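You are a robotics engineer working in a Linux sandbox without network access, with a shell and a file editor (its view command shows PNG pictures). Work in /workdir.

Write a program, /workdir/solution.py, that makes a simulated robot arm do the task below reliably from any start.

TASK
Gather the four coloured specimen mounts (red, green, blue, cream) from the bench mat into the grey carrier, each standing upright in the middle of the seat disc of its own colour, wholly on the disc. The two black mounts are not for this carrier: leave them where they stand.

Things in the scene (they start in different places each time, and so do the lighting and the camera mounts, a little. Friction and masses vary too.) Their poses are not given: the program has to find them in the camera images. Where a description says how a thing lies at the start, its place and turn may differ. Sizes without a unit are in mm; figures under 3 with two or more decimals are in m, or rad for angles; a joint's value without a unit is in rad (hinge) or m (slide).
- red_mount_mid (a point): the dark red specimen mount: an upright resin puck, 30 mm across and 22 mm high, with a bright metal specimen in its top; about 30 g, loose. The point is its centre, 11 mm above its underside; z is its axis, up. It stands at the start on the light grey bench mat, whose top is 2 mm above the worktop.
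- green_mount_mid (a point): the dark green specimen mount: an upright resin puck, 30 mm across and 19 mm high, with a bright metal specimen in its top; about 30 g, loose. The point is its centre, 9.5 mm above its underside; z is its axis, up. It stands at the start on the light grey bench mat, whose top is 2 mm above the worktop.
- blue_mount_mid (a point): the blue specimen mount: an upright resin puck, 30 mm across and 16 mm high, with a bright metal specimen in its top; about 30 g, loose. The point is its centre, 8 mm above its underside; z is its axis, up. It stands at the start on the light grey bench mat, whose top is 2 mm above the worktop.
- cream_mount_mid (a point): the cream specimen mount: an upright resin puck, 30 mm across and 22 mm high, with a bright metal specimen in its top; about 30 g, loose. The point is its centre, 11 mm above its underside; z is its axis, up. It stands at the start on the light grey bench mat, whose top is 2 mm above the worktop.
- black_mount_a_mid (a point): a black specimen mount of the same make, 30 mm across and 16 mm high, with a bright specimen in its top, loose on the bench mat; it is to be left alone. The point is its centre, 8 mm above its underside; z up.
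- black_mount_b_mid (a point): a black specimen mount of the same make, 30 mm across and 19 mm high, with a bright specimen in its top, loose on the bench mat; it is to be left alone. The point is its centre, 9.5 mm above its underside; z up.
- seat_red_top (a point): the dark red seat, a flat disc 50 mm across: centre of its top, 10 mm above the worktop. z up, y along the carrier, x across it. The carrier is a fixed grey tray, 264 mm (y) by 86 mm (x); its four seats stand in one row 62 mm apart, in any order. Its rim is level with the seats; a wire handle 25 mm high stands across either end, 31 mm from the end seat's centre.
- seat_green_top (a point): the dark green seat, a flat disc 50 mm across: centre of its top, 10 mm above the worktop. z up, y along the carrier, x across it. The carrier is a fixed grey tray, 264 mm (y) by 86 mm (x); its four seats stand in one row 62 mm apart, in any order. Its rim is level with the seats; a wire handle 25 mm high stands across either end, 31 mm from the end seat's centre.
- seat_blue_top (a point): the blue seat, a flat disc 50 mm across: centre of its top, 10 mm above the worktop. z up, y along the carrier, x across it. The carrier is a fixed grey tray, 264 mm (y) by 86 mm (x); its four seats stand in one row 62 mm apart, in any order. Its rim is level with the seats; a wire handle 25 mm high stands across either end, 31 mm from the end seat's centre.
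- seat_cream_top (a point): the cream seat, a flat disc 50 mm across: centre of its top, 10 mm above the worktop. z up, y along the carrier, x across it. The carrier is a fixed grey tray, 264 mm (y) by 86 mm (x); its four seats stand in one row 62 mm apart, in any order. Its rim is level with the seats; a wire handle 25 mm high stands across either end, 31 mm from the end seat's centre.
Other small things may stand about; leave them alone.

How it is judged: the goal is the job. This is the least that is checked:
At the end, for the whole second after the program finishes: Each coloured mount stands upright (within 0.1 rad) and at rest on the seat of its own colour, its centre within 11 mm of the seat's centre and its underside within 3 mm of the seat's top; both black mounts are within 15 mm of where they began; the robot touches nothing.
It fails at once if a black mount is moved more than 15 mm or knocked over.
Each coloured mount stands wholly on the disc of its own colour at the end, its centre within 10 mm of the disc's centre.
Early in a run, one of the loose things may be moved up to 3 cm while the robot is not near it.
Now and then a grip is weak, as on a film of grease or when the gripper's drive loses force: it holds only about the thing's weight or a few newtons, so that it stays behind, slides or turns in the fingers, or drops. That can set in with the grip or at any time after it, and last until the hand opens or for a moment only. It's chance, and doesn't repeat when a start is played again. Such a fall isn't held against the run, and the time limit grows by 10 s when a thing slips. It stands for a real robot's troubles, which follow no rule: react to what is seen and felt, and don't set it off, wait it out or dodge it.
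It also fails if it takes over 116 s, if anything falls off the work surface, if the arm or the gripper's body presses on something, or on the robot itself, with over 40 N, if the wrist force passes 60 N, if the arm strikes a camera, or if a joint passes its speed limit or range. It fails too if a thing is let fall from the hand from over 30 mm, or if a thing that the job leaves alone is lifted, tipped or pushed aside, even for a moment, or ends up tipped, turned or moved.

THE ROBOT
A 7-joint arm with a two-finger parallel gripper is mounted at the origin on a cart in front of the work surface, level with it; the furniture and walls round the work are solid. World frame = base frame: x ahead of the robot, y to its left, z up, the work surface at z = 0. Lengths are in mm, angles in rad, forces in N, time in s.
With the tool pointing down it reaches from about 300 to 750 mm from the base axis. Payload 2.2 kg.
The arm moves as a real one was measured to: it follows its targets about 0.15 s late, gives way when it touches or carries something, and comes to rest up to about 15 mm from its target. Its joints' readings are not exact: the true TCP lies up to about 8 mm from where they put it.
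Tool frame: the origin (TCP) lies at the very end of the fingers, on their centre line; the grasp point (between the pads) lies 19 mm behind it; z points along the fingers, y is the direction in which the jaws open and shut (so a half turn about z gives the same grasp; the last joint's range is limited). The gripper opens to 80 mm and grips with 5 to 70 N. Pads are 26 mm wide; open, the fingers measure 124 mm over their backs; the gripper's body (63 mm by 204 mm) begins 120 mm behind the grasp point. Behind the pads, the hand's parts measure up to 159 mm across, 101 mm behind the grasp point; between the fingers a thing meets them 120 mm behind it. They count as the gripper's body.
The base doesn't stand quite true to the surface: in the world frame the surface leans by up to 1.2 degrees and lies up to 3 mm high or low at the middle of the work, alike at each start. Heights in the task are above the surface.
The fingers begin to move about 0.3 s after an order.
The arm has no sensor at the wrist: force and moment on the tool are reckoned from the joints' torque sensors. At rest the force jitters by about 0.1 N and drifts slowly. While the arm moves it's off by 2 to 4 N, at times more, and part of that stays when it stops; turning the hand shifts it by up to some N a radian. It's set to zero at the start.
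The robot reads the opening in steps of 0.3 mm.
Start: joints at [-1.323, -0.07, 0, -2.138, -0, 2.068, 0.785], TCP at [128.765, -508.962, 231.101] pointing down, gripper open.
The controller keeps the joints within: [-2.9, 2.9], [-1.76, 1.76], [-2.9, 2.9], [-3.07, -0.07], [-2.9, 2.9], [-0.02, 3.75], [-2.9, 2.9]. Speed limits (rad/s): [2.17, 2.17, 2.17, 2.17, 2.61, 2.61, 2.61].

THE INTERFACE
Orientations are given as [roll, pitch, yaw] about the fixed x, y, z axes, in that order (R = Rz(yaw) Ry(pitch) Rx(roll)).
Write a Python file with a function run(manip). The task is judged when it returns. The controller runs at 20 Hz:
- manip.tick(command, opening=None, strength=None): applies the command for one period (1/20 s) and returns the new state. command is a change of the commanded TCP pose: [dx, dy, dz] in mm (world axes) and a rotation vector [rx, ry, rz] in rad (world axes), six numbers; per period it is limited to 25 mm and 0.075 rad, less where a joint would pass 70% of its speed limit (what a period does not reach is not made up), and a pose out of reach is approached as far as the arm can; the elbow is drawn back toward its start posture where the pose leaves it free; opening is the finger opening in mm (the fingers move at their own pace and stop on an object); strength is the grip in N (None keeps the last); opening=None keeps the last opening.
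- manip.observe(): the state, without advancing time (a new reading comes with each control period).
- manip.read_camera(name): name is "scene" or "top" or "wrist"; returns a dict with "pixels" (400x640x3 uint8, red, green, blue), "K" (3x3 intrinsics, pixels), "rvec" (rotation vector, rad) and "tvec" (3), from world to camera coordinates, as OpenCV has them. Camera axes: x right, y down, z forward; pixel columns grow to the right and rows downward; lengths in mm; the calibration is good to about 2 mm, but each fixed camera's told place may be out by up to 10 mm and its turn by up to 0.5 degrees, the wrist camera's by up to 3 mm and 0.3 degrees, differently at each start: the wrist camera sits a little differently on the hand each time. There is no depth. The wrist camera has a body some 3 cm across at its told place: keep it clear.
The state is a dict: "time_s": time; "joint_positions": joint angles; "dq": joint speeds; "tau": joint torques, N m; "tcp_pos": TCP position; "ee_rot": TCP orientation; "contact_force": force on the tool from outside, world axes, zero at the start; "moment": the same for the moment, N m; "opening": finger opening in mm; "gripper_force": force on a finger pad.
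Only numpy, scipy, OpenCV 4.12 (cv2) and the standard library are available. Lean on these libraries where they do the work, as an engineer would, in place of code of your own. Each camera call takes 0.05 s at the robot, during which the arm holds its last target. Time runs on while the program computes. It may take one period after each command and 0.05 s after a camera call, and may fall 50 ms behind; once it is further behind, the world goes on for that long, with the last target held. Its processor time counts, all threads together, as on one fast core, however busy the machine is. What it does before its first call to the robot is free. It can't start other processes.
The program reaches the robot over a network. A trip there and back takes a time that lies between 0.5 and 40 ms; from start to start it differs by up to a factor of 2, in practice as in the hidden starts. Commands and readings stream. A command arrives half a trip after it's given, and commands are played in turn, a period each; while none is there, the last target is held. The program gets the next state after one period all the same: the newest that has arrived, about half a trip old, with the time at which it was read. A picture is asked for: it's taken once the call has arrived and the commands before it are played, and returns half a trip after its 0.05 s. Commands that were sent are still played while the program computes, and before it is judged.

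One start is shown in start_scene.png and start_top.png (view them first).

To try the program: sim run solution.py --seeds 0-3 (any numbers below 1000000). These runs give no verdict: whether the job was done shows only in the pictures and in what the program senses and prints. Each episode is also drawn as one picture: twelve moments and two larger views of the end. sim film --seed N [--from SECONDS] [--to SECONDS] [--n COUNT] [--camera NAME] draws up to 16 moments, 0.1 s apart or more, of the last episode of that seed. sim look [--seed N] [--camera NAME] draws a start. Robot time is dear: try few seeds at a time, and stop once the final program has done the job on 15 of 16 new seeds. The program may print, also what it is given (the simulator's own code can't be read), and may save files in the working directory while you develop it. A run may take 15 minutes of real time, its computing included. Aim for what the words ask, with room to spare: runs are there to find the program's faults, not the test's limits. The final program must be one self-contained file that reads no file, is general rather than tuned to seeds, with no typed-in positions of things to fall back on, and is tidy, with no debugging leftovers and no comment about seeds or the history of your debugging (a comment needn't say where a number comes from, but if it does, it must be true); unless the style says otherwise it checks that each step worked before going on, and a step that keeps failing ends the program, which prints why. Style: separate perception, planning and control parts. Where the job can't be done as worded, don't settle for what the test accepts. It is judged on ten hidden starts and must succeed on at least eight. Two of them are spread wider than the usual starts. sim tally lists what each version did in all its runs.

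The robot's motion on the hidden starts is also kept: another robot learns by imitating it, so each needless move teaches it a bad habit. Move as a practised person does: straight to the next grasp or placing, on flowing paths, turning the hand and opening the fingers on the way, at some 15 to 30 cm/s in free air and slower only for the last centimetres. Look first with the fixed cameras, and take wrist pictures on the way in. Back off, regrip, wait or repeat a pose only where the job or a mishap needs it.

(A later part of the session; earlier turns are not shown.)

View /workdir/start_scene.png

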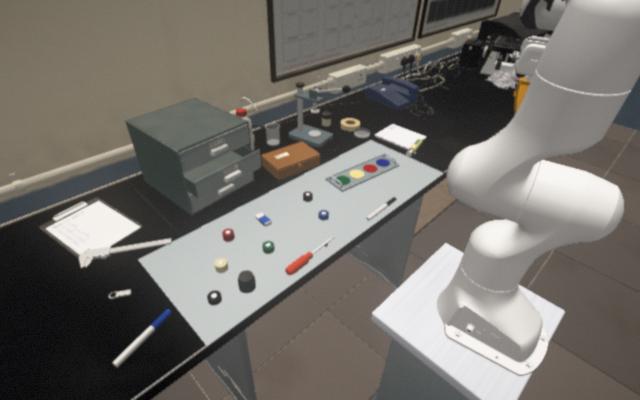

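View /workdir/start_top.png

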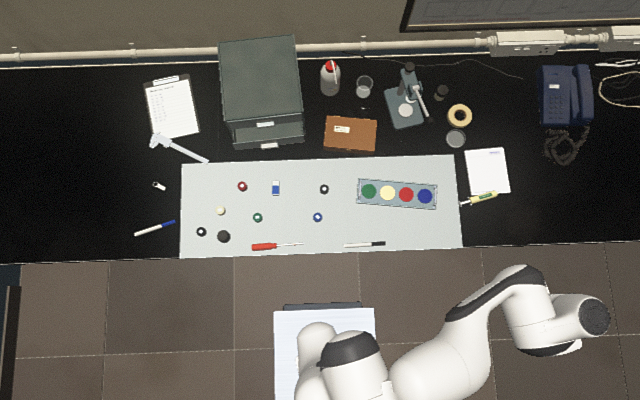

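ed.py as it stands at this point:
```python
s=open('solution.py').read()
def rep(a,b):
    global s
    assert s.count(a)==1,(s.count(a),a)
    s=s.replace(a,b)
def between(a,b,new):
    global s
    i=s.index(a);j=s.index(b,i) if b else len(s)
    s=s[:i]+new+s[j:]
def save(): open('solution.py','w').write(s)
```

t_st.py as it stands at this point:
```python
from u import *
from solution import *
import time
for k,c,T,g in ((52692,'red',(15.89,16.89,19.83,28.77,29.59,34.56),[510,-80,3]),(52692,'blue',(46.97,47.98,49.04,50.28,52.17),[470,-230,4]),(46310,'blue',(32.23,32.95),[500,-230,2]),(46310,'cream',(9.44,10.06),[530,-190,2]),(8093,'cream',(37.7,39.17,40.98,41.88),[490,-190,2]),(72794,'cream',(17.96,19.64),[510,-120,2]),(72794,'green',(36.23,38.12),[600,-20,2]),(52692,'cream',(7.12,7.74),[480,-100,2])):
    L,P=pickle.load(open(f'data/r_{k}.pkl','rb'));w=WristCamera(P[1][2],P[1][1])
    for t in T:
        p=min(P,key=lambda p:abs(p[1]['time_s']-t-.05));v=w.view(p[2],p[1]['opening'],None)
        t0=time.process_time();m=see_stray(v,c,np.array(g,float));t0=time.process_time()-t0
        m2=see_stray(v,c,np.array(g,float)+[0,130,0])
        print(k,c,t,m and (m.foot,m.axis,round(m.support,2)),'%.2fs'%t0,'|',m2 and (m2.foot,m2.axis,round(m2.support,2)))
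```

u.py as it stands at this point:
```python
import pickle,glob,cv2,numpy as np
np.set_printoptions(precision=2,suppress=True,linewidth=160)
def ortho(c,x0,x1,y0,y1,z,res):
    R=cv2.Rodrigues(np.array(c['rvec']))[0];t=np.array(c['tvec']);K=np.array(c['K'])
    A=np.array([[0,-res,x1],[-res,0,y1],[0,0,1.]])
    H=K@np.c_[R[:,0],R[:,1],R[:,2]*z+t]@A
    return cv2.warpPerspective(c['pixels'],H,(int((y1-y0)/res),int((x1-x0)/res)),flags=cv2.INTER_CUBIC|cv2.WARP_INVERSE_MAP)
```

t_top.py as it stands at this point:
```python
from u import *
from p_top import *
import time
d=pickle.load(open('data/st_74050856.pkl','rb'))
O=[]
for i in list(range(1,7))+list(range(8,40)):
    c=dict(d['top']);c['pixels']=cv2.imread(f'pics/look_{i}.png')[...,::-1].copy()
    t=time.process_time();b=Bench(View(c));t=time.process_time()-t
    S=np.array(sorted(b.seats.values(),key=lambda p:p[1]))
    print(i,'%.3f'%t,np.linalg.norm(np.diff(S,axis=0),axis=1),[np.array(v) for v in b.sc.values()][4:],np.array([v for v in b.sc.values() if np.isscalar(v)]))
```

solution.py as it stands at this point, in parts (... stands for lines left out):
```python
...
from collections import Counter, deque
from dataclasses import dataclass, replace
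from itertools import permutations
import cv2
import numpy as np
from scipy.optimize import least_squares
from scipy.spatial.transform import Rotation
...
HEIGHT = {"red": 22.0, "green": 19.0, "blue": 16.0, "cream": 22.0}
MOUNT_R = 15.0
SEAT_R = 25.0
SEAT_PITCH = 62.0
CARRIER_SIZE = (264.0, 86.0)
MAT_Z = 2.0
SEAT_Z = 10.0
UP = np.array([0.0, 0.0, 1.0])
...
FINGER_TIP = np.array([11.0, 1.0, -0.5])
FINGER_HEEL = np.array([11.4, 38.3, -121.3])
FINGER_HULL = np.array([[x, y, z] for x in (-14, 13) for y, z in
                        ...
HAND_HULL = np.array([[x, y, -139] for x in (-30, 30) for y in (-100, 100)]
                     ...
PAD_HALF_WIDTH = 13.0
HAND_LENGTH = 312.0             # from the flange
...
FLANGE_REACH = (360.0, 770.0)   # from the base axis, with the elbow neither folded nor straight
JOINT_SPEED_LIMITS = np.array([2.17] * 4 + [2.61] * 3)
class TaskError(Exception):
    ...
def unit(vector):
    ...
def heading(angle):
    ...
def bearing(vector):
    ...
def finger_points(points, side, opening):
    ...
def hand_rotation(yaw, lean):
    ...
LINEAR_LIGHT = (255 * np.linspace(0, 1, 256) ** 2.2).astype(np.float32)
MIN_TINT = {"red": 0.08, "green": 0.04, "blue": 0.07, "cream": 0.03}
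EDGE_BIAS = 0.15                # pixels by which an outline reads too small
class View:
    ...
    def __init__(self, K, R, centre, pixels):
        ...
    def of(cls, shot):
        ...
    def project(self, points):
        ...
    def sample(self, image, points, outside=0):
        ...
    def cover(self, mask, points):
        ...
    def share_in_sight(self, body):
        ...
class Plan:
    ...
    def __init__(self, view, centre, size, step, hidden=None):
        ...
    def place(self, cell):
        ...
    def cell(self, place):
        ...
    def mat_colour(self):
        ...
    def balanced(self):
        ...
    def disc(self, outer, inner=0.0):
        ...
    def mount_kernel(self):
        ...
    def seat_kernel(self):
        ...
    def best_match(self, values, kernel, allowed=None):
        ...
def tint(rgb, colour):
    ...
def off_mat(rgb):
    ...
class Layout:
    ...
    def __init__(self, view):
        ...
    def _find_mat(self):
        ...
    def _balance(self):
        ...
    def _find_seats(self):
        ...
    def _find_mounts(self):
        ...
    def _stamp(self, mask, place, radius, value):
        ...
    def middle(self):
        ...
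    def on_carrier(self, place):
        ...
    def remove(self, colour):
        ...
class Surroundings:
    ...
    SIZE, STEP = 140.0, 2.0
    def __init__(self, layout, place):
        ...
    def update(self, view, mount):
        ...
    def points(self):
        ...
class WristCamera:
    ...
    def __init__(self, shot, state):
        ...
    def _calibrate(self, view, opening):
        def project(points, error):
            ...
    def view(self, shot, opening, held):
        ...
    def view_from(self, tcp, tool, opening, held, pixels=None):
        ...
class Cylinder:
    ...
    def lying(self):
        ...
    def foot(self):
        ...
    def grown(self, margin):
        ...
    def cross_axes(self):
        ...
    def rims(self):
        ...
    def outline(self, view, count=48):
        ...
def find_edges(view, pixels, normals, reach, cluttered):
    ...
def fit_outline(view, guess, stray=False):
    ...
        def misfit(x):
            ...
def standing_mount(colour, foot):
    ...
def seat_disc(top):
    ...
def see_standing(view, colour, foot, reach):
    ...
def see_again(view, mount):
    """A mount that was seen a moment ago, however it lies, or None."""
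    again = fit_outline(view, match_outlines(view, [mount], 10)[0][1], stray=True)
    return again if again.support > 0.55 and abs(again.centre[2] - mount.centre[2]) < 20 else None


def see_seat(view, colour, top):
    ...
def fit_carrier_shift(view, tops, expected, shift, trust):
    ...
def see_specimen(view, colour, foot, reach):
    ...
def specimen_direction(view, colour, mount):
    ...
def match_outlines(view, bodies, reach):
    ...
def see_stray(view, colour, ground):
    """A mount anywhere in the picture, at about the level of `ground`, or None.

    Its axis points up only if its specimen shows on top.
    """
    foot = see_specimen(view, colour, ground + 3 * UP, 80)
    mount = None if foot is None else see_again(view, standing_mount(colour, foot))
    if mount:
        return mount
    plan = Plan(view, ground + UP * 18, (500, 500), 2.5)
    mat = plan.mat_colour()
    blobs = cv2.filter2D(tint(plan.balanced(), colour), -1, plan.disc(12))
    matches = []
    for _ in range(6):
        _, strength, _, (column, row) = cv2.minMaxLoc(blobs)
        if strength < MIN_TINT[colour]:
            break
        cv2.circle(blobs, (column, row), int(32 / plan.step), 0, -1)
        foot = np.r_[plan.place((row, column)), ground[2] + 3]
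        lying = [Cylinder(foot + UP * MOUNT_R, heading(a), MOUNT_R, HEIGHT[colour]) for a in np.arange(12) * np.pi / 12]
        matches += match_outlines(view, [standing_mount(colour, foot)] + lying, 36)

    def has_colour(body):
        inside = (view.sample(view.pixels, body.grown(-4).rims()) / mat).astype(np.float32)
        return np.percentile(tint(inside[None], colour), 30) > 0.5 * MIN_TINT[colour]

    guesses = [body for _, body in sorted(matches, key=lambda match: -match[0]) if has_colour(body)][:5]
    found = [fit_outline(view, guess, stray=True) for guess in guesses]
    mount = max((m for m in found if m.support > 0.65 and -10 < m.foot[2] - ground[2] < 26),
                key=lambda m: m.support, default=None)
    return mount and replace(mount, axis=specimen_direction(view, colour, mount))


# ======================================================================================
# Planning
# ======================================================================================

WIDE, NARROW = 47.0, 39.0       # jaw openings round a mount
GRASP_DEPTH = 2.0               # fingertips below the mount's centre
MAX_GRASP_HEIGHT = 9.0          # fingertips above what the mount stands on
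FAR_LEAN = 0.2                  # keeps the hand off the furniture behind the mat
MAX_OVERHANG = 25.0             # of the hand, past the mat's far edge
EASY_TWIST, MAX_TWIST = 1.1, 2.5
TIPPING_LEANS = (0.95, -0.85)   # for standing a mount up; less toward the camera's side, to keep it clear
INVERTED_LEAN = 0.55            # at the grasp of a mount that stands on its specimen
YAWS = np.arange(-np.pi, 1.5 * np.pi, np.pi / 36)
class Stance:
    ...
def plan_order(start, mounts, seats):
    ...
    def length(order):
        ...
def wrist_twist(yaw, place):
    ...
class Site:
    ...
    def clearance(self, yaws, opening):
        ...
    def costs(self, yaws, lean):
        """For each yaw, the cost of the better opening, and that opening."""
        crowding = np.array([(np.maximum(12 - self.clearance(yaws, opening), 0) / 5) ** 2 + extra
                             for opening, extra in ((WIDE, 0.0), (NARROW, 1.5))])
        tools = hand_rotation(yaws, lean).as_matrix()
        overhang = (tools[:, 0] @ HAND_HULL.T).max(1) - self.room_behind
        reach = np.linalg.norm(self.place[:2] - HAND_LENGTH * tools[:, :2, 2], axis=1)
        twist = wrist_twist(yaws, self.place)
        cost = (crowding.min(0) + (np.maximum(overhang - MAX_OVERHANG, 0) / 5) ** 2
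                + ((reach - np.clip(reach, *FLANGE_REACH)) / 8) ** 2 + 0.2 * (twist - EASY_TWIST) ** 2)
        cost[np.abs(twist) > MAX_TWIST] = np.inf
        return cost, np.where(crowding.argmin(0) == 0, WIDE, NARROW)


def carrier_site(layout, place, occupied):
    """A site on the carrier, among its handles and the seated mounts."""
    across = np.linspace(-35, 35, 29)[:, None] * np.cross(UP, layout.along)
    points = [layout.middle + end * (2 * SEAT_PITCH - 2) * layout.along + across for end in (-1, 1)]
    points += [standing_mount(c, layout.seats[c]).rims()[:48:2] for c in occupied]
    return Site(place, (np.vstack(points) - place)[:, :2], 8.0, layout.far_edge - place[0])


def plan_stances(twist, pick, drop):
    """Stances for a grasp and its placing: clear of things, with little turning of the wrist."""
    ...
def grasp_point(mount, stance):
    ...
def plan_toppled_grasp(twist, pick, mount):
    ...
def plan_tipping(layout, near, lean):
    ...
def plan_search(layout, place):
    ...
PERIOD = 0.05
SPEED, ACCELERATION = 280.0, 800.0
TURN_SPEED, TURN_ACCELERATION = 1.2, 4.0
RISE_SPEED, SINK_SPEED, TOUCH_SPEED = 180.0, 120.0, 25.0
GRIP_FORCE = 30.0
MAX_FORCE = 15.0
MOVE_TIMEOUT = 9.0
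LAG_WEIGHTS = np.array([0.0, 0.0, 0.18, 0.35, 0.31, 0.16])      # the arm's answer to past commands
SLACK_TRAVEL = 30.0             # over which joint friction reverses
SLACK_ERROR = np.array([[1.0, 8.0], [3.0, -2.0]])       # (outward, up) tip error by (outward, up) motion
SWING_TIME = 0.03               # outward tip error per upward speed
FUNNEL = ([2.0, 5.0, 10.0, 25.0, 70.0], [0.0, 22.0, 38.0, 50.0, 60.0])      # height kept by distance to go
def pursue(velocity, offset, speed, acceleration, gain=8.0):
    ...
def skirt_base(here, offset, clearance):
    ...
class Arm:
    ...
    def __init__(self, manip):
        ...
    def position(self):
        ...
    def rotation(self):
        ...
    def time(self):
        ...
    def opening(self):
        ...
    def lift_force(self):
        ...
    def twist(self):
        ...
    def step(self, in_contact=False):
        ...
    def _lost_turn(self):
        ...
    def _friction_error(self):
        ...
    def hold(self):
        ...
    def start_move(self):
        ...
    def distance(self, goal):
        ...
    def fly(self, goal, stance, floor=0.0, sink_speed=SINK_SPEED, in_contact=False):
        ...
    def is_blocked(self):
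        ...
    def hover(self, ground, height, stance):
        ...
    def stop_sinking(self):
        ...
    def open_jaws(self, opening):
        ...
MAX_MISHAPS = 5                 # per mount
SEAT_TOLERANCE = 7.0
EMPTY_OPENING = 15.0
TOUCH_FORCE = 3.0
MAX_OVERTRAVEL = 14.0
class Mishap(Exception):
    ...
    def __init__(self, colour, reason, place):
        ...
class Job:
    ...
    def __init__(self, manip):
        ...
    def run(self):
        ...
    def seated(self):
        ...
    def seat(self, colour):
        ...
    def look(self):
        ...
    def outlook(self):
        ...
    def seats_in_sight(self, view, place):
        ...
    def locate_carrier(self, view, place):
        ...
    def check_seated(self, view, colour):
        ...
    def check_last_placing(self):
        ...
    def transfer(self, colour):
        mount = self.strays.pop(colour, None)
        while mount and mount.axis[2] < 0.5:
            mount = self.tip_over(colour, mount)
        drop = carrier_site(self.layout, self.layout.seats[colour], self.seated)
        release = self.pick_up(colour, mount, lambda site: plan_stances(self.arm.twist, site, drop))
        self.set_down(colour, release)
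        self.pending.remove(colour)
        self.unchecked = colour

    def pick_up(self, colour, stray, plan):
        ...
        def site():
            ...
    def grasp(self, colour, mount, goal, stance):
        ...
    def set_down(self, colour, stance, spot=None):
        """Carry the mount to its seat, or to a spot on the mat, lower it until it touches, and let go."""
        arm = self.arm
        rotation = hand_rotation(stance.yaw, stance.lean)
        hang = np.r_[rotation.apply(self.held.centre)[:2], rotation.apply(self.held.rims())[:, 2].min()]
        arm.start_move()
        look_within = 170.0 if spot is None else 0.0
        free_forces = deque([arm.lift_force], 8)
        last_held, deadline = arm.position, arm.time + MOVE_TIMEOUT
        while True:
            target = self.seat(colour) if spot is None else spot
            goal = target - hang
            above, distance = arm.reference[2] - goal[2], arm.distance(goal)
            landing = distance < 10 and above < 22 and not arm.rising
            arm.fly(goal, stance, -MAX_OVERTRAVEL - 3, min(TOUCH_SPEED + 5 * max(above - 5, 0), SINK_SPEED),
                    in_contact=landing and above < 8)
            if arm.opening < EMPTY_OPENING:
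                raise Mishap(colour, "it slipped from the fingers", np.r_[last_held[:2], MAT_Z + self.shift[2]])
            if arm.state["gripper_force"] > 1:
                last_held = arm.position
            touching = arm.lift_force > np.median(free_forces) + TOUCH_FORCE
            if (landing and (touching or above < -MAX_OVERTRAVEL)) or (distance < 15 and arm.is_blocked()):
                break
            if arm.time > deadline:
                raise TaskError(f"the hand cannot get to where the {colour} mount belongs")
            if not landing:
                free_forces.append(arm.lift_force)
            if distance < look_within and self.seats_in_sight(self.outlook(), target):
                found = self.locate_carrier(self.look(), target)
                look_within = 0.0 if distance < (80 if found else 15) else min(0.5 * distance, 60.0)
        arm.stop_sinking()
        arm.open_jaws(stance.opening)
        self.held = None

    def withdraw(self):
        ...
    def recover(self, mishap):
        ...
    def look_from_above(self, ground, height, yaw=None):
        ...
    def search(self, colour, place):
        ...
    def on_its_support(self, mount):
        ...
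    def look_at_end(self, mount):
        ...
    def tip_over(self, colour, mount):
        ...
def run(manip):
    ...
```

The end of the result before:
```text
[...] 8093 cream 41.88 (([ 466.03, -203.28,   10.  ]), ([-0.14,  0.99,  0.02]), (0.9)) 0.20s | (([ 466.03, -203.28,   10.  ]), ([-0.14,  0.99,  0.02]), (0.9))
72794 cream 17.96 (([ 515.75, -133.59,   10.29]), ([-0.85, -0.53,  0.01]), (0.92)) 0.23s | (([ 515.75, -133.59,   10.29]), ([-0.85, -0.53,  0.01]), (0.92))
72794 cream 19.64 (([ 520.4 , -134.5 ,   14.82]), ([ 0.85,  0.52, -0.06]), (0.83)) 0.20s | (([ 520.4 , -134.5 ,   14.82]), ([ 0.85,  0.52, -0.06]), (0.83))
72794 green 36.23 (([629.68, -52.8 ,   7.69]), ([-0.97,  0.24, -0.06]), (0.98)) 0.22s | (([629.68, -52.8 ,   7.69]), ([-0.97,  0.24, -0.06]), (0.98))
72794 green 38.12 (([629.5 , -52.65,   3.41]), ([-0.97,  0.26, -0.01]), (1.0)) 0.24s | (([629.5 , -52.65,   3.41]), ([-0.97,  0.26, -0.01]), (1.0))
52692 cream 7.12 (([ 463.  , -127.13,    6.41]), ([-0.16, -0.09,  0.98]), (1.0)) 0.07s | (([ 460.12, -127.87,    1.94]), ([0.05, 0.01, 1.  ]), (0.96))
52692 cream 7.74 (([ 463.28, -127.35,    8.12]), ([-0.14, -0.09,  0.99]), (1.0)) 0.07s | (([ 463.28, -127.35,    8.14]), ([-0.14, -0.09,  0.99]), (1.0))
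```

```bash
cd /workdir; python3 - <<'E'
from ed import *
between('''    foot = see_specimen(view, colour, ground + 3 * UP, 80)''','''    blobs =''','''    plan = Plan(view, ground + UP * 18, (500, 500), 2.5)
    mat = plan.mat_colour()

    def has_colour(body):
        inside = (view.sample(view.pixels, body.grown(-4).rims()) / mat).astype(np.float32)
        return np.percentile(tint(inside[None], colour), 30) > 0.5 * MIN_TINT[colour]

    foot = see_specimen(view, colour, ground + 3 * UP, 80)
    mount = None if foot is None else see_again(view, standing_mount(colour, foot))
    if mount and mount.support > 0.75 and has_colour(mount):
        return mount

''')
rep('''lying, 36)

    def has_colour(body):
        inside = (view.sample(view.pixels, body.grown(-4).rims()) / mat).astype(np.float32)
        return np.percentile(tint(inside[None], colour), 30) > 0.5 * MIN_TINT[colour]

''','''lying, 36)
''')
rep("m.support > 0.65 and -10","m.support > 0.7 and -10")
rep("again.support > 0.55","again.support > 0.6")
rep("MAX_GRASP_HEIGHT = 9.0","MAX_GRASP_HEIGHT = 8.0")
rep("self.strays.pop(colour, None)","self.strays.get(colour)")
rep('''            touching = arm.lift_force > np.median(free_forces) + TOUCH_FORCE
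''','''            sure = TOUCH_FORCE if arm.position[2] - goal[2] < 7 else 3 * TOUCH_FORCE
            touching = arm.lift_force > np.median(free_forces) + sure
''')
save()
E
python3 t_st.py | sed 's/np.float64//g; s/array//g' | cut -c1-150 | grep -n "None\|16.89\|52.17"; sed -n '/^# Control/,$p' solution.py
```

```bash
cd /workdir; cat > plot.py <<'E'
import sys
from u import *
from scipy.spatial.transform import Rotation as Ro
O=[]
for k in sys.argv[1:]:
    L,P=pickle.load(open(f'data/r_{k}.pkl','rb'))
    T=np.array([s['time_s'] for _,_,s in L]);X=np.array([s['tcp_pos'] for _,_,s in L]);V=np.linalg.norm(np.gradient(X,T,axis=0),axis=1)
    im=np.full((640,1800,3),255,np.uint8);pl=lambda x,y,c:cv2.polylines(im,[np.c_[x,y].astype(np.int32)],False,c,1,cv2.LINE_AA)
    pl(900-X[:,1]*2,300-X[:,2]*2,(0,0,0))
    for v in (0,150,300): pl([0,1800],[630-v]*2,(200,200,200))
    sc=1790/T[-1];pl(T*sc,630-V,(200,0,0));pl(T*sc,630-X[:,2],(0,150,0));pl(T*sc,630-np.array([s['opening'] for _,_,s in L]),(0,0,200));pl(T*sc,480-60*np.unwrap([s['ee_rot'][2] for _,_,s in L]),(200,0,200))
    O.append(im)
cv2.imwrite('m.png',np.vstack(O))
E
python3 plot.py 77324 92900
```

View /workdir/m.png

```text
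2:52692 red 16.89 (([ 519.85, -138.61,   24.08]), ([ 0.13, -0.06, -0.99]), (0.98)) 0.29s | (([ 519.85, -138.61,   24.08]), ([ 0.13, -0.06, -0.99]), (0.9
11:52692 blue 52.17 (([ 444.46, -232.8 ,   15.17]), ([-0.52,  0.84,  0.17]), (1.0)) 0.25s | (([ 444.48, -232.71,   15.27]), ([-0.55,  0.82,  0.18]), (1.0
# Control
# ======================================================================================

PERIOD = 0.05
SPEED, ACCELERATION = 280.0, 800.0
TURN_SPEED, TURN_ACCELERATION = 1.2, 4.0
RISE_SPEED, SINK_SPEED, TOUCH_SPEED = 180.0, 120.0, 25.0
GRIP_FORCE = 30.0
MAX_FORCE = 15.0
MOVE_TIMEOUT = 9.0
LAG_WEIGHTS = np.array([0.0, 0.0, 0.18, 0.35, 0.31, 0.16])      # the arm's answer to past commands
SLACK_TRAVEL = 30.0             # over which joint friction reverses
SLACK_ERROR = np.array([[1.0, 8.0], [3.0, -2.0]])       # (outward, up) tip error by (outward, up) motion
SWING_TIME = 0.03               # outward tip error per upward speed
FUNNEL = ([2.0, 5.0, 10.0, 25.0, 70.0], [0.0, 22.0, 38.0, 50.0, 60.0])      # height kept by distance to go


def pursue(velocity, offset, speed, acceleration, gain=8.0):
    """Next velocity of a motion that speeds up, cruises and comes softly to rest at `offset`."""
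    knee = 0.8 * acceleration / gain
    braking = np.sqrt(1.6 * acceleration * np.linalg.norm(offset) + knee ** 2) - knee
    change = unit(offset) * min(speed, braking) - velocity
    return velocity + unit(change) * min(np.linalg.norm(change), acceleration * PERIOD)


def skirt_base(here, offset, clearance):
    """The level offset to a goal, swung outward if the straight way passes too near the base."""
    radius, length = np.linalg.norm(here), np.linalg.norm(offset)
    inward = bearing(-here)
    angle = (bearing(offset) - inward + np.pi) % (2 * np.pi) - np.pi
    tangent = np.arcsin(min(clearance / radius, 1))
    if abs(angle) >= tangent or length < radius * np.cos(angle):
        return offset
    return length * heading(inward + np.sign(angle) * tangent)[:2]


class Arm:
    """Streams a smooth reference pose and cancels the arm's sag and friction offset."""

    def __init__(self, manip):
        self.manip = manip
        self.state = manip.observe()
        self.reference = self.position.copy()
        self.attitude = np.array([self.state["ee_rot"][2], 0.0])
        self.velocity, self.turn_rate, self.offset = np.zeros(3), np.zeros(2), np.zeros(3)
        self.commands = deque([self.position] * len(LAG_WEIGHTS), len(LAG_WEIGHTS))
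        self.sent_position, self.sent_rotation = self.position, hand_rotation(*self.attitude)
        self.drift, self.slack = np.zeros(3), np.zeros(2)
        self.turn_lag = 0.0
        self.jaws = None
        self.start_move()

    @property
    def position(self):
        return np.array(self.state["tcp_pos"], float)

    @property
    def rotation(self):
        return Rotation.from_euler("xyz", self.state["ee_rot"])

    @property
    def time(self):
        return self.state["time_s"]

    @property
    def opening(self):
        return self.state["opening"]

    @property
    def lift_force(self):
        return self.state["contact_force"][2]

    @property
    def twist(self):
        return wrist_twist(self.attitude[0], self.reference)

    def step(self, in_contact=False):
        """Advance the reference by one period. In contact the height offset is left alone."""
        self.reference = self.reference + self.velocity * PERIOD
        self.attitude = self.attitude + self.turn_rate * PERIOD
        command, rotation = self.reference - self.offset, hand_rotation(*self.attitude)
        target = command - self._friction_error()
        turn = (rotation * self.sent_rotation.inv()).as_rotvec() + self._lost_turn()
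        before = self.time
        self.state = self.manip.tick(np.r_[target - self.sent_position, turn], opening=self.jaws, strength=GRIP_FORCE)
        self.sent_position, self.sent_rotation = target, rotation
        skipped = int(np.clip(round((self.time - before) / PERIOD) - 1, 0, len(LAG_WEIGHTS)))
        self.commands.extendleft([self.commands[0]] * skipped + [command])
        self.drift = self.position - LAG_WEIGHTS @ np.array(self.commands) - self.offset
        gain = 0.3 / (1 + (np.linalg.norm(self.velocity[:2]) / 80) ** 2) * np.array([1, 1, not in_contact])
        gain[2] /= 1 + (self.velocity[2] / 40) ** 2
        self.offset = self.offset + np.clip(gain * self.drift, -4, 4)

    def _lost_turn(self):
        """A little of any turn that is missing beyond lag and sag, as after a limited command."""
        missing = (self.sent_rotation * self.rotation.inv()).as_rotvec()
        self.turn_lag = max(0.9 * self.turn_lag, 0.3 * np.linalg.norm(self.turn_rate))
        return unit(missing) * np.clip(0.15 * (np.linalg.norm(missing) - self.turn_lag - 0.06), 0, 0.015)

    def _friction_error(self):
        """Joint friction shifts the tip in the arm's plane according to the way it last moved."""
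        plane = np.array([heading(bearing(self.reference)), UP])
        travel = plane @ self.velocity * PERIOD
        self.slack += (unit(travel) - self.slack) * (1 - np.exp(-np.linalg.norm(travel) / SLACK_TRAVEL))
        return (SLACK_ERROR @ self.slack + [SWING_TIME * self.velocity[2], 0]) @ plane

    def hold(self):
        """One period at rest against something, without leaning on it any harder."""
        self.velocity, self.turn_rate, offset = np.zeros(3), np.zeros(2), self.offset
        self.step()
        self.offset = offset

    def start_move(self):
        self.origin = self.reference.copy()
        self.rising = True

    def distance(self, goal):
        return np.linalg.norm((goal - self.position)[:2])

    def fly(self, goal, stance, floor=0.0, sink_speed=SINK_SPEED, in_contact=False):
        """One period of an arch that rises clear, crosses over and comes straight down on `goal`.

        The hand stays at least `floor` above the goal, and sinks only as it comes into line.
        """
        to_go = np.linalg.norm((goal - self.reference)[:2])
        to_turn = np.array([stance.yaw, stance.lean]) - self.attitude
        span = np.linalg.norm((goal - self.origin)[:2])
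        misfit = to_go + 25 * np.linalg.norm(to_turn)
        misfit = max(misfit, np.linalg.norm(self.drift[:2]) - 1.5)
        height = goal[2] + max(np.interp(misfit, FUNNEL[0], [min(floor, 0), *FUNNEL[1][1:]]), floor)
        if span > 100 and to_go > FUNNEL[0][-1]:
            height = max(height, np.interp(to_go, (FUNNEL[0][-1], span), (height, self.origin[2])))
        risen = self.reference[2] - self.origin[2]
        self.rising &= height - self.reference[2] > 8
        pace = np.clip((risen - 19) / 33, 0, 1) ** 2 if self.rising else 1.0
        pace *= np.interp(np.abs(self.state["dq"] / JOINT_SPEED_LIMITS).max(), (0.4, 0.65), (1.0, 0.3))

        turn_speed = np.clip(1.2 * np.linalg.norm(to_turn) / (to_go / SPEED + 0.15), 0.2, TURN_SPEED)
        self.turn_rate = pursue(self.turn_rate, to_turn, pace * turn_speed, TURN_ACCELERATION)
        climb = np.array([height - self.reference[2]])
        lean_in = max(self.sent_rotation.apply(UP) @ heading(bearing(self.reference)), 0)
        level = skirt_base(self.reference[:2], (goal - self.reference)[:2], FLANGE_REACH[0] + HAND_LENGTH * lean_in)
        self.velocity = np.r_[
            pursue(self.velocity[:2], level, pace * SPEED, ACCELERATION),
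            pursue(self.velocity[2:], climb, RISE_SPEED if climb[0] > 0 else sink_speed, ACCELERATION)]
        self.step(in_contact)

    def is_blocked(self):
        return self.lift_force > MAX_FORCE or np.linalg.norm(self.state["contact_force"][:2]) > MAX_FORCE + 5

    def hover(self, ground, height, stance):
        """Fly to a height over a place and come to rest."""
        self.start_move()
        goal, deadline = ground + height * UP, self.time + MOVE_TIMEOUT
        while self.time < deadline and (np.linalg.norm(goal - self.position) > 6 or np.abs(self.turn_rate).max() > 0.1
                                        or np.linalg.norm(self.velocity) > 20):
            self.fly(ground, stance, floor=height)

    def stop_sinking(self):
        """Take the load off a contact."""
        self.reference[2] = self.position[2] - 0.5

    def open_jaws(self, opening):
        """Open the fingers with the arm at rest, and return as soon as a mount would be free."""
        self.jaws, deadline = opening, self.time + 1.5
        while self.opening < 2 * MOUNT_R + 2:
            if self.time > deadline:
                raise TaskError("the gripper does not open")
            self.hold()


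# ======================================================================================
# The job
# ======================================================================================

MAX_MISHAPS = 5                 # per mount
SEAT_TOLERANCE = 7.0
EMPTY_OPENING = 15.0
TOUCH_FORCE = 3.0
MAX_OVERTRAVEL = 14.0


class Mishap(Exception):
    """A step did not work, and the mount has to be looked for near `place`."""

    def __init__(self, colour, reason, place):
        super().__init__(f"{colour} mount: {reason}")
        self.colour, self.place = colour, place


class Job:
    """Places are in the arm's own frame; less `shift`, they are places in the overhead layout."""

    def __init__(self, manip):
        self.manip = manip
        self.layout = Layout(View.of(manip.read_camera("top")))
        self.camera = WristCamera(manip.read_camera("wrist"), manip.observe())
        self.arm = Arm(manip)
        self.shift = np.zeros(3)
        self.carrier_seen = False
        self.pending = plan_order(self.arm.position, self.layout.mounts, self.layout.seats)
        self.unchecked = None           # the colour last set down, until it is seen on its seat
        self.strays = {}                # mounts found again after a mishap
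        self.held = None                # the mount in the hand, in the tool frame
        self.last_view = None
        self.mishaps = Counter()

    def run(self):
        done = False
        while not done:
            try:
                if self.pending:
                    self.transfer(self.pending[0])
                else:
                    self.withdraw()
                    done = True
            except Mishap as mishap:
                self.recover(mishap)

    # ---- looking ----

    @property
    def seated(self):
        return [colour for colour in HEIGHT if colour not in self.pending]

    def seat(self, colour):
        return self.layout.seats[colour] + self.shift

    def look(self):
        self.last_view = self.camera.view(self.manip.read_camera("wrist"), self.arm.opening, self.held)
        return self.last_view

    def outlook(self):
        """What would be in sight in a picture taken now."""
        arm = self.arm
        return self.camera.view_from(arm.position + arm.velocity * PERIOD / 2, arm.rotation.as_matrix(),
                                     arm.opening, self.held)

    def seats_in_sight(self, view, place):
        colours = [c for c in HEIGHT if view.share_in_sight(seat_disc(self.seat(c))) > 0.85]
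        return sorted(colours, key=lambda c: np.linalg.norm(self.seat(c) - place))

    def locate_carrier(self, view, place):
        """Correct `shift` from the seats in sight that are nearest to a place; tell if any was found."""
        seen = {c: see_seat(view, c, self.seat(c)) for c in self.seats_in_sight(view, place)[:2]}
        tops = {c: top for c, top in seen.items() if top is not None}
        if tops:
            trust = 0.15 if self.carrier_seen else 0.02
            self.shift = fit_carrier_shift(view, tops, self.layout.seats, self.shift, trust)
            self.carrier_seen = True
        return bool(tops)

    def check_seated(self, view, colour):
        self.locate_carrier(view, self.seat(colour))
        foot = see_specimen(view, colour, self.seat(colour), 2 * SEAT_TOLERANCE)
        if foot is None or np.linalg.norm(foot - self.seat(colour)) > SEAT_TOLERANCE:
            raise Mishap(colour, "it does not stand in the middle of its seat", self.seat(colour))

    def check_last_placing(self):
        """Once the rising fingers are out of the way, check the mount that they have let go."""
        if self.unchecked and self.arm.position[2] - self.arm.origin[2] > 22:
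            colour, self.unchecked = self.unchecked, None
            self.check_seated(self.look(), colour)

    # ---- moving mounts ----

    def transfer(self, colour):
        mount = self.strays.get(colour)
        while mount and mount.axis[2] < 0.5:
            mount = self.tip_over(colour, mount)
        drop = carrier_site(self.layout, self.layout.seats[colour], self.seated)
        release = self.pick_up(colour, mount, lambda site: plan_stances(self.arm.twist, site, drop))
        self.set_down(colour, release)
        self.pending.remove(colour)
        self.unchecked = colour

    def pick_up(self, colour, stray, plan):
        """Go to the mount, refining its place on the way, and grasp it.

        `plan` turns a site into the stance for the grasp and one for later, which is returned.
        """
        arm, layout = self.arm, self.layout
        place = stray.foot - self.shift if stray else layout.mounts[colour]
        mount = stray or standing_mount(colour, place + self.shift)
        around = Surroundings(layout, place)

        def site():
            if layout.on_carrier(place):
                return carrier_site(layout, place, self.seated)
            return Site(place, around.points(), 12.0, layout.far_edge - place[0])

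        stance, later = plan(site())
        arm.start_move()
        glance = not self.carrier_seen      # at the carrier, in passing
        floor, look_within, misses, deadline = 45.0, 170.0, 0, arm.time + MOVE_TIMEOUT
        while True:
            goal = grasp_point(mount, stance)
            arm.fly(goal, stance, floor)
            if not arm.rising:
                arm.jaws = stance.opening
            if floor == 0 and np.linalg.norm(goal - arm.reference) < 3 and arm.position[2] - goal[2] < 12:
                break
            if arm.time > deadline or arm.is_blocked():
                raise Mishap(colour, "the hand cannot get to it", mount.foot)
            if misses > 2:
                raise Mishap(colour, "it is not in sight", mount.foot)
            self.check_last_placing()
            distance = arm.distance(goal)
            if glance and distance > look_within and abs(arm.position[1] - layout.middle[1]) < 60:
                if len(self.seats_in_sight(self.outlook(), place)) > 1:
                    self.locate_carrier(self.look(), arm.position)
                    glance = False
            elif distance < look_within and not self.unchecked and (
                    distance < 8 or self.outlook().share_in_sight(mount) > 0.9):
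                view = self.look()
                seen = see_again(view, mount) if stray else see_standing(view, colour, mount.foot, 55)
                if seen is None:
                    misses += distance < 8
                    look_within = max(0.6 * distance, 8.0)
                    continue
                mount = self.on_its_support(seen)
                floor, look_within = (0.0, 0.0) if arm.distance(mount.foot) < 40 else (26.0, 30.0)
                around.update(view, mount)
                if site().clearance(np.array([stance.yaw]), stance.opening)[0] < 4:
                    stance, later = plan(site())
        self.grasp(colour, mount, goal, stance)
        layout.remove(colour)
        return later

    def grasp(self, colour, mount, goal, stance):
        """Close the fingers as the hand settles; grip anew once if the grip feels weak."""
        arm = self.arm
        for retry in (False, True):
            if retry:
                arm.open_jaws(NARROW)
            arm.jaws, deadline = 0.0, arm.time + 0.9
            while arm.time < deadline and arm.opening > EMPTY_OPENING:
                arm.fly(goal, stance, in_contact=arm.opening < 2 * MOUNT_R + 4)
                if arm.state["gripper_force"] > GRIP_FORCE / 2 and EMPTY_OPENING < arm.opening < 2 * MOUNT_R + 3:
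                    to_tool = arm.rotation.inv()
                    self.held = Cylinder(to_tool.apply(mount.centre - arm.position) * [1, 0, 1],
                                         to_tool.apply(mount.axis), mount.radius, mount.height)
                    return
            if arm.opening <= EMPTY_OPENING:
                break
        raise Mishap(colour, "the fingers get no hold on it", mount.foot)

    def set_down(self, colour, stance, spot=None):
        """Carry the mount to its seat, or to a spot on the mat, lower it until it touches, and let go."""
        arm = self.arm
        rotation = hand_rotation(stance.yaw, stance.lean)
        hang = np.r_[rotation.apply(self.held.centre)[:2], rotation.apply(self.held.rims())[:, 2].min()]
        arm.start_move()
        look_within = 170.0 if spot is None else 0.0
        free_forces = deque([arm.lift_force], 8)
        last_held, deadline = arm.position, arm.time + MOVE_TIMEOUT
        while True:
            target = self.seat(colour) if spot is None else spot
            goal = target - hang
            above, distance = arm.reference[2] - goal[2], arm.distance(goal)
            landing = distance < 10 and above < 22 and not arm.rising
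            arm.fly(goal, stance, -MAX_OVERTRAVEL - 3, min(TOUCH_SPEED + 5 * max(above - 5, 0), SINK_SPEED),
                    in_contact=landing and above < 8)
            if arm.opening < EMPTY_OPENING:
                raise Mishap(colour, "it slipped from the fingers", np.r_[last_held[:2], MAT_Z + self.shift[2]])
            if arm.state["gripper_force"] > 1:
                last_held = arm.position
            sure = TOUCH_FORCE if arm.position[2] - goal[2] < 7 else 3 * TOUCH_FORCE
            touching = arm.lift_force > np.median(free_forces) + sure
            if (landing and (touching or above < -MAX_OVERTRAVEL)) or (distance < 15 and arm.is_blocked()):
                break
            if arm.time > deadline:
                raise TaskError(f"the hand cannot get to where the {colour} mount belongs")
            if not landing:
                free_forces.append(arm.lift_force)
            if distance < look_within and self.seats_in_sight(self.outlook(), target):
                found = self.locate_carrier(self.look(), target)
                look_within = 0.0 if distance < (80 if found else 15) else min(0.5 * distance, 60.0)
        arm.stop_sinking()
        arm.open_jaws(stance.opening)
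        self.held = None

    def withdraw(self):
        """Lift the hand clear. After a mishap, which may have knocked any mount, check them all."""
        arm = self.arm
        ground, stance = np.r_[arm.reference[:2], SEAT_Z + self.shift[2]], Stance(*arm.attitude, WIDE)
        arm.hover(ground, 70.0, stance)
        if self.unchecked:
            colour, self.unchecked = self.unchecked, None
            self.check_seated(self.look(), colour)
        if self.mishaps:
            view = self.look_from_above(self.layout.middle + self.shift, 120.0)
            for colour in HEIGHT:
                self.check_seated(view, colour)

    # ---- putting things right ----

    def recover(self, mishap):
        colour = mishap.colour
        self.mishaps[colour] += 1
        if self.mishaps[colour] > MAX_MISHAPS:
            raise TaskError(f"{mishap}, after {MAX_MISHAPS} tries to put it right")
        print(f"{mishap}; looking for it")
        self.held, self.arm.jaws = None, WIDE
        mount = self.search(colour, mishap.place)
        if colour in self.pending:
            self.pending.remove(colour)
        offset = mount.foot - self.seat(colour)
        if mount.axis[2] < 0.5 or np.linalg.norm(offset[:2]) > SEAT_TOLERANCE - 2 or abs(offset[2]) > 6:
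            self.strays[colour] = mount
            self.pending.insert(0, colour)

    def look_from_above(self, ground, height, yaw=None):
        """A picture with a place in the open part of the view, ahead of the fingertips."""
        yaw = bearing(ground) if yaw is None else yaw
        below = ground - 35 * heading(yaw)
        below[0] = min(below[0], self.layout.far_edge + self.shift[0] - 80)
        self.arm.hover(below, height, Stance(yaw, 0.0, WIDE))
        return self.look()

    def search(self, colour, place):
        """Find a mount, at rest, with its axis pointing the way its specimen faces."""
        for spot, height in plan_search(self.layout, place):
            own_yaw = self.arm.attitude[0] if self.arm.distance(spot) < 150 else None
            mount = see_stray(self.look_from_above(spot, height, own_yaw), colour, spot)
            for _ in range(6):
                if mount is None:
                    break
                if mount.axis[2] > 0.5:
                    return self.on_its_support(mount)
                before, mount = mount, see_stray(self.look_at_end(mount), colour, np.r_[mount.centre[:2], spot[2]])
                if mount and mount.lying == before.lying and np.linalg.norm((mount.centre - before.centre)[:2]) < 5:
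                    return self.on_its_support(mount)
        raise TaskError(f"the {colour} mount cannot be found")

    def on_its_support(self, mount):
        """On the carrier, the carrier's level tells a mount's height better than its outline does."""
        if not self.layout.on_carrier(mount.centre - self.shift):
            return mount
        ray = mount.centre - self.last_view.centre
        return replace(mount, centre=mount.centre + ray * (SEAT_Z + self.shift[2] - 1 - mount.foot[2]) / ray[2])

    def look_at_end(self, mount):
        """A close picture in which one end of the mount shows."""
        yaw = self.arm.attitude[0]
        if mount.lying:
            yaws = bearing(mount.axis) + np.pi * np.arange(-2, 3)
            yaw = yaws[np.argmin(np.abs(wrist_twist(yaws, mount.centre) - 0.5))]
        self.arm.hover(mount.foot + 15 * heading(yaw) * mount.lying, 65.0, Stance(yaw, 0.0, WIDE))
        return self.look()

    def tip_over(self, colour, mount):
        """Turn a toppled mount a quarter toward upright, by leaning the hand as it sets it down."""
        self.pick_up(colour, mount, lambda site: (plan_toppled_grasp(self.arm.twist, site, mount), None))
        lean = TIPPING_LEANS[0] if mount.lying and self.held.axis[0] > 0 else TIPPING_LEANS[1]
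        spot, stance = plan_tipping(self.layout, mount.foot - self.shift, lean)
        self.set_down(colour, stance, spot + self.shift)
        return self.search(colour, spot + self.shift)


def run(manip):
    try:
        Job(manip).run()
    except TaskError as error:
        print("Stopped:", error)
```

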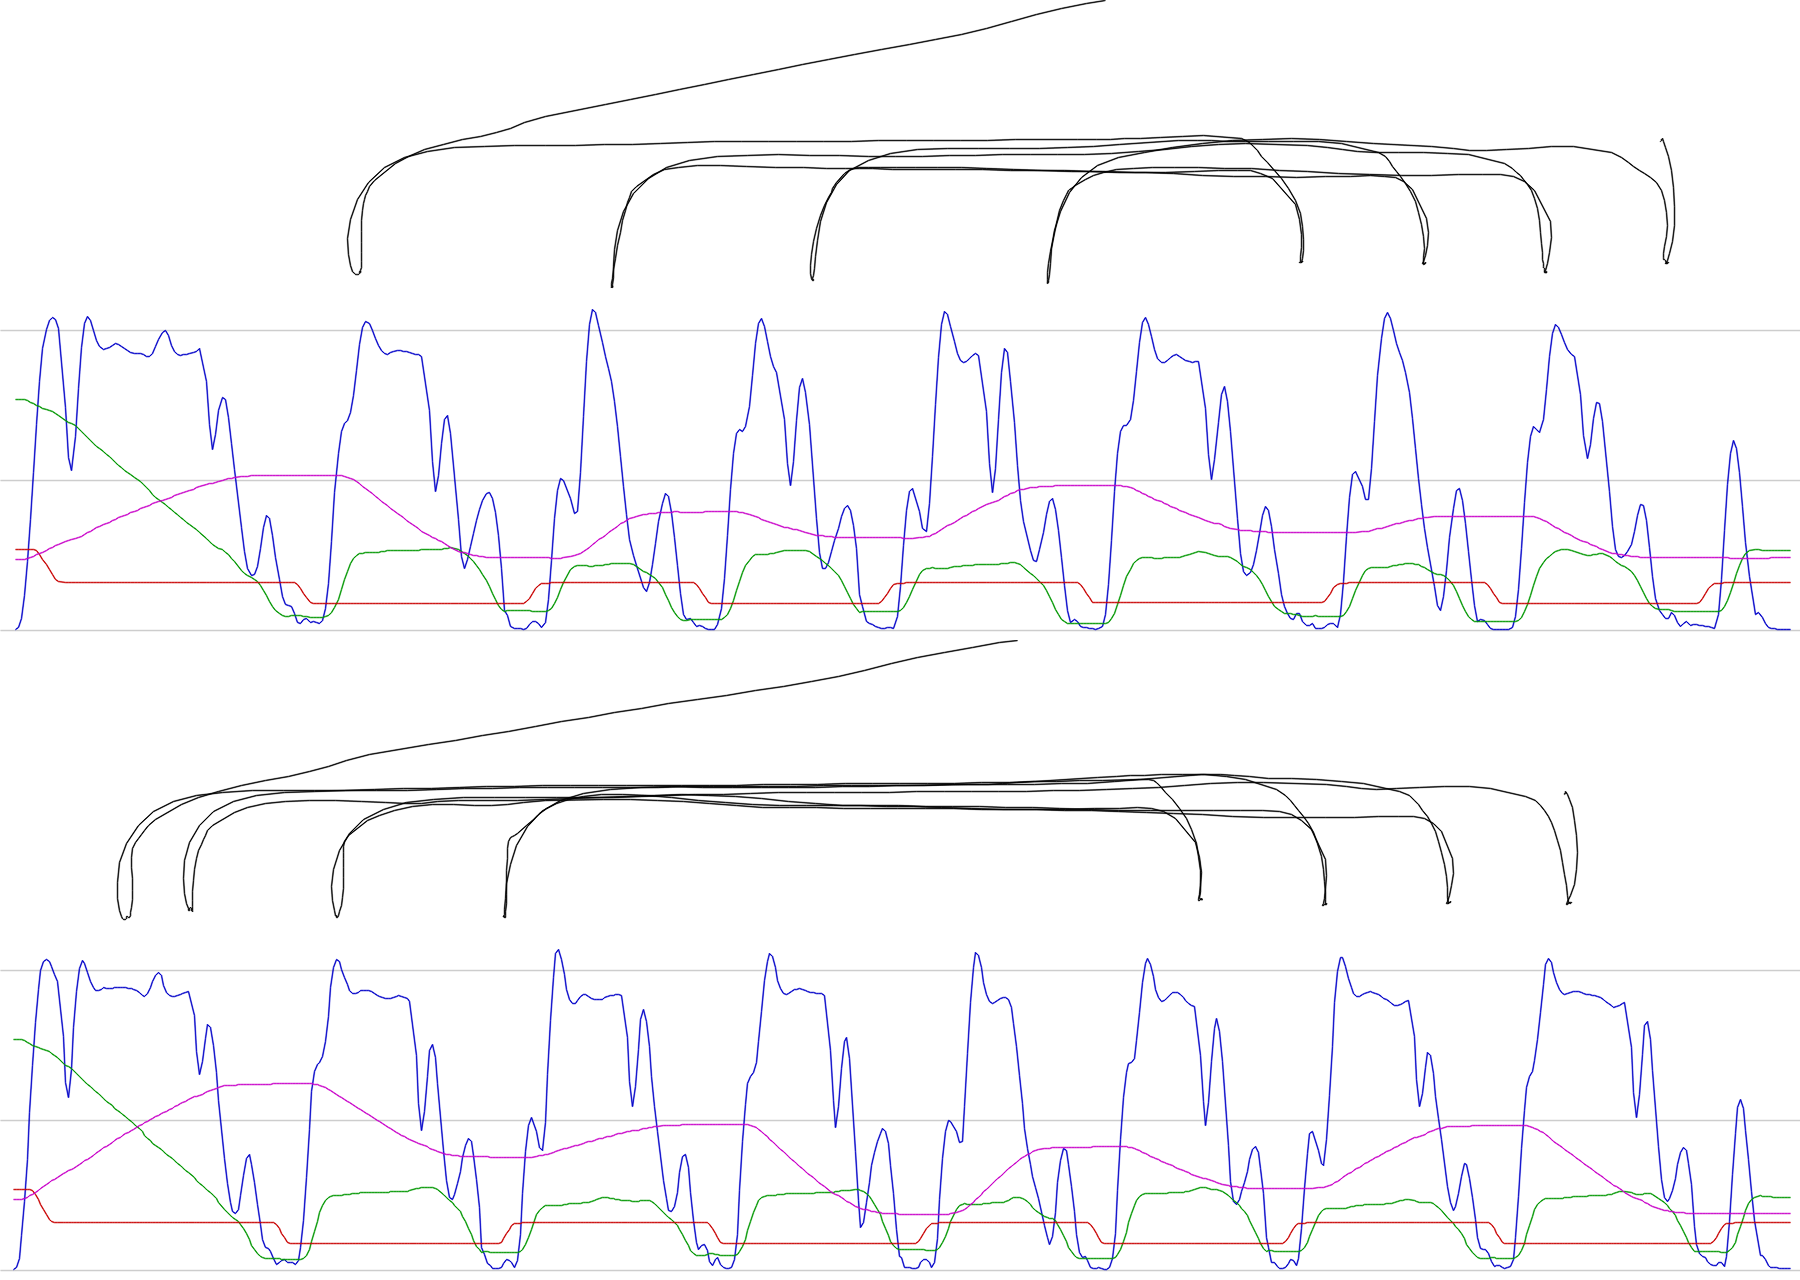

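```bash
cd /workdir; python3 - <<'E'
from ed import *
rep("280.0, 800.0","265.0, 800.0")
between("    def transfer(self","    def grasp(self",'''    def transfer(self, colour):
        stray = self.stand_up(colour, self.strays[colour]) if colour in self.strays else None
        drop = carrier_site(self.layout, self.layout.seats[colour], self.seated)
        release = self.pick_up(colour, stray, lambda site: plan_stances(self.arm.twist, site, drop))
        self.set_down(colour, release)
        self.pending.remove(colour)
        self.unchecked = colour

    def site(self, place, around):
        if self.layout.on_carrier(place):
            return carrier_site(self.layout, place, self.seated)
        return mat_site(self.layout, place, around)

    def pick_up(self, colour, stray, plan):
        """Go to the mount, refining its place on the way, and grasp it.

        `plan` turns a site into the stance for the grasp and one for later, which is returned.
        """
        arm, layout = self.arm, self.layout
        place = stray.foot - self.shift if stray else layout.mounts[colour]
        mount = stray or standing_mount(colour, place + self.shift)
        around = Surroundings(layout, place)
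        site = self.site(place, around)
        stance, later = plan(site)
        planned_cost = site.cost(stance)
        glance_due = not self.carrier_seen
        floor, look_within, misses = UNSEEN_FLOOR, FIRST_LOOK, 0
        arm.start_move()
        while True:
            goal = grasp_point(mount, stance)
            arm.fly(goal, stance, floor)
            if not arm.rising:
                arm.jaws = stance.opening
            if floor == 0 and np.linalg.norm(goal - arm.reference) < 3 and arm.position[2] - goal[2] < 12:
                break
            if arm.is_overdue() or arm.is_blocked():
                raise Mishap(colour, "the hand cannot get to it", mount.foot)
            if misses > 2:
                raise Mishap(colour, "it is not in sight", mount.foot)
            self.check_last_placing()
            distance = arm.distance(goal)
            if distance >= look_within:
                glance_due = glance_due and not self.glance_at_carrier()
            elif not self.unchecked and (distance < 8 or self.outlook().share_in_sight(mount) > 0.9):
                view = self.look()
                seen = see_again(view, mount) if stray else see_standing(view, colour, mount.foot, 55)
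                if seen is None:
                    misses += distance < 8
                    look_within = max(0.6 * distance, 8.0)
                    continue
                mount = self.on_its_support(seen)
                close = arm.distance(mount.foot) < LAST_LOOK + 10
                floor, look_within = (0.0, 0.0) if close else (SEEN_FLOOR, LAST_LOOK)
                around.update(view, mount)
                site = self.site(mount.foot - self.shift if self.carrier_seen else place, around)
                if site.cost(stance) > planned_cost + REPLAN_COST:
                    stance, later = plan(site)
                    planned_cost = site.cost(stance)
        self.grasp(colour, mount, goal, stance)
        layout.remove(colour)
        return later

''')
rep('''    def check_seated(self''','''    def glance_at_carrier(self):
        """Look at the carrier in passing, if it is in sight; tell whether a picture was taken."""
        here = self.arm.position
        if abs(here[1] - self.layout.middle[1]) > 60 or len(self.seats_in_sight(self.outlook(), here)) < 2:
            return False
        self.locate_carrier(self.look(), here)
        return True

    def check_seated(self''')
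rep("look_within = 170.0 if spot","look_within = FIRST_LOOK if spot")
rep("look_within = 0.0 if distance < (80 if found else 15) else min(0.5 * distance, 60.0)","look_within = 0.0 if distance < 15 else 0.4 * distance * (distance > 60 or not found)")
rep("look_within = 0.0 if distance < 15 else 0.4 * distance * (distance > 60 or not found)","look_within = 0.0 if distance < (60 if found else 15) else 0.4 * distance")
rep("        last_held, deadline = arm.position, arm.time + MOVE_TIMEOUT\n","        last_held = arm.position\n")
rep('''            if arm.time > deadline:
                raise TaskError(f"the hand''','''            if arm.is_overdue():
                raise TaskError(f"the hand''')
rep("        self.rising = True\n","        self.rising = True\n        self.deadline = self.time + MOVE_TIMEOUT\n")
rep("    def is_blocked(self):","    def is_overdue(self):\n        return self.time > self.deadline\n\n    def is_blocked(self):")
between("        goal, deadline = ground + height * UP","    def stop_sinking",'''        while not self.is_overdue():
            self.fly(ground, stance, floor=height)
            at_rest = np.abs(self.turn_rate).max() < 0.1 and np.linalg.norm(self.velocity) < 20
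            if at_rest and np.linalg.norm(ground + height * UP - self.position) < 6:
                return

''')
rep("MAX_OVERTRAVEL = 14.0\n",'''MAX_OVERTRAVEL = 14.0           # of the reference, below where a touch is expected
FIRST_LOOK, LAST_LOOK = 120.0, 30.0     # distances to go at which wrist pictures are taken
UNSEEN_FLOOR, SEEN_FLOOR = 45.0, 26.0   # heights kept over a mount until the first and the last of them
REPLAN_COST = 1.4               # rise in a stance's cost that is worth a change of plan
''')
rep("After a mishap, which may have knocked any mount, check them all.","After a mishap near the carrier, check every mount again.")
rep("        if self.mishaps:\n","        if self.carrier_disturbed:\n")
rep("        self.mishaps = Counter()\n","        self.mishaps = Counter()\n        self.carrier_disturbed = False\n")
rep('''        if colour in self.pending:
            self.pending.remove(colour)
        offset''','''        self.carrier_disturbed |= any(np.linalg.norm(self.seat(c) - place) < 120
                                      for c in self.seated for place in (mishap.place, mount.foot))
        if colour in self.pending:
            self.pending.remove(colour)
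        offset''')
rep('''    def tip_over(self''','''    def stand_up(self, colour, mount):
        tries = 0
        while mount.axis[2] < 0.5:
            if tries == MAX_MISHAPS:
                raise TaskError(f"the {colour} mount cannot be stood upright")
            mount, tries = self.tip_over(colour, mount), tries + 1
        return mount

    def tip_over(self''')
rep('''        return cost, np.where(crowding.argmin(0) == 0, WIDE, NARROW)
''','''        return cost, np.where(crowding.argmin(0) == 0, WIDE, NARROW)

    def cost(self, stance):
        return self.costs(np.array([stance.yaw]), stance.lean)[0][0]


def mat_site(layout, place, around):
    """A site on the mat, among what is seen round it and the carrier's rim."""
    corners = np.array([[1, 1], [1, -1], [-1, -1], [-1, 1]]) * CARRIER_SIZE / 2
    rim = np.linspace(corners, np.roll(corners, 1, axis=0), 50).reshape(-1, 2)
    rim = layout.middle + rim @ [layout.along, np.cross(UP, layout.along)]
    return Site(place, np.vstack([around.points(), (rim - place)[:, :2]]), 12.0, layout.far_edge - place[0])
''')
save()
E
for s in $(seq 200 319); do sim look --seed $s --camera top; done | sed -n '1p;$p'; cat > t_top2.py <<'E'
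from u import *
from solution import *
d=pickle.load(open('data/st_74050856.pkl','rb'));O=[];W=[]
for i in list(range(1,7))+list(range(8,40))+list(range(80,200)):
    c=dict(d['top']);c['pixels']=cv2.imread(f'pics/look_{i}.png')[...,::-1].copy()
    try:l=Layout(View.of(c))
    except TaskError as e: print(i,e);continue
    r=[]
    for col in HEIGHT:
        m=cv2.filter2D(tint(l.rgb,col),-1,l.plan.mount_kernel());al=l.mat.astype(np.uint8)
        for s in l.seats.values(): l._stamp(al,s,42,0)
        a=m[al>0].max();l._stamp(al,l.mounts[col],24,0);r+=[a,m[al>0].max()/a]
    cs=l.plan.best_match(tint(l.rgb,'cream'),l.plan.seat_kernel())[0]
    W.append(r+[np.linalg.norm(cs-l.seats['cream'][:2]),l.far_edge,min(l.far_edge-s[0] for s in l.seats.values()),min(l.far_edge-s[0] for s in l.mounts.values()),l.mat.sum()*4/1e3,i])
W=np.array(W);print(len(W));print(W.min(0));print(np.median(W,0));print(W.max(0));print(W[np.argsort(W[:,10])[:6]][:,[10,13]].T,W[np.argsort(W[:,11])[:6]][:,[11,13]].T,W[np.argsort(W[:,6])[:4]][:,[6,13]].T,W[W[:,8]>8][:,[8,13]].T)
E
python3 t_top2.py
```

```text
picture: /workdir/pics/look_80.png
picture: /workdir/pics/look_199.png
158
[  0.2    0.16   0.11   0.03   0.14   0.18   0.07   0.04   0.04 618.    44.7   16.   276.5    1.  ]
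[  0.35   0.22   0.18   0.06   0.3    0.24   0.14   0.08   1.14 646.   141.02  78.   285.86 120.5 ]
[  0.46   0.3    0.25   0.12   0.38   0.42   0.18   0.17   2.98 674.   246.55 166.   298.17 199.  ]
[[ 44.7   62.12  62.26  65.87  66.28  68.31]
 [ 18.   142.     4.   169.   190.   107.  ]] [[ 16.  22.  22.  26.  28.  28.]
 [ 84.   5. 167. 118. 136. 145.]] [[  0.07   0.08   0.09   0.09]
 [106.    15.   197.   125.  ]] []
```

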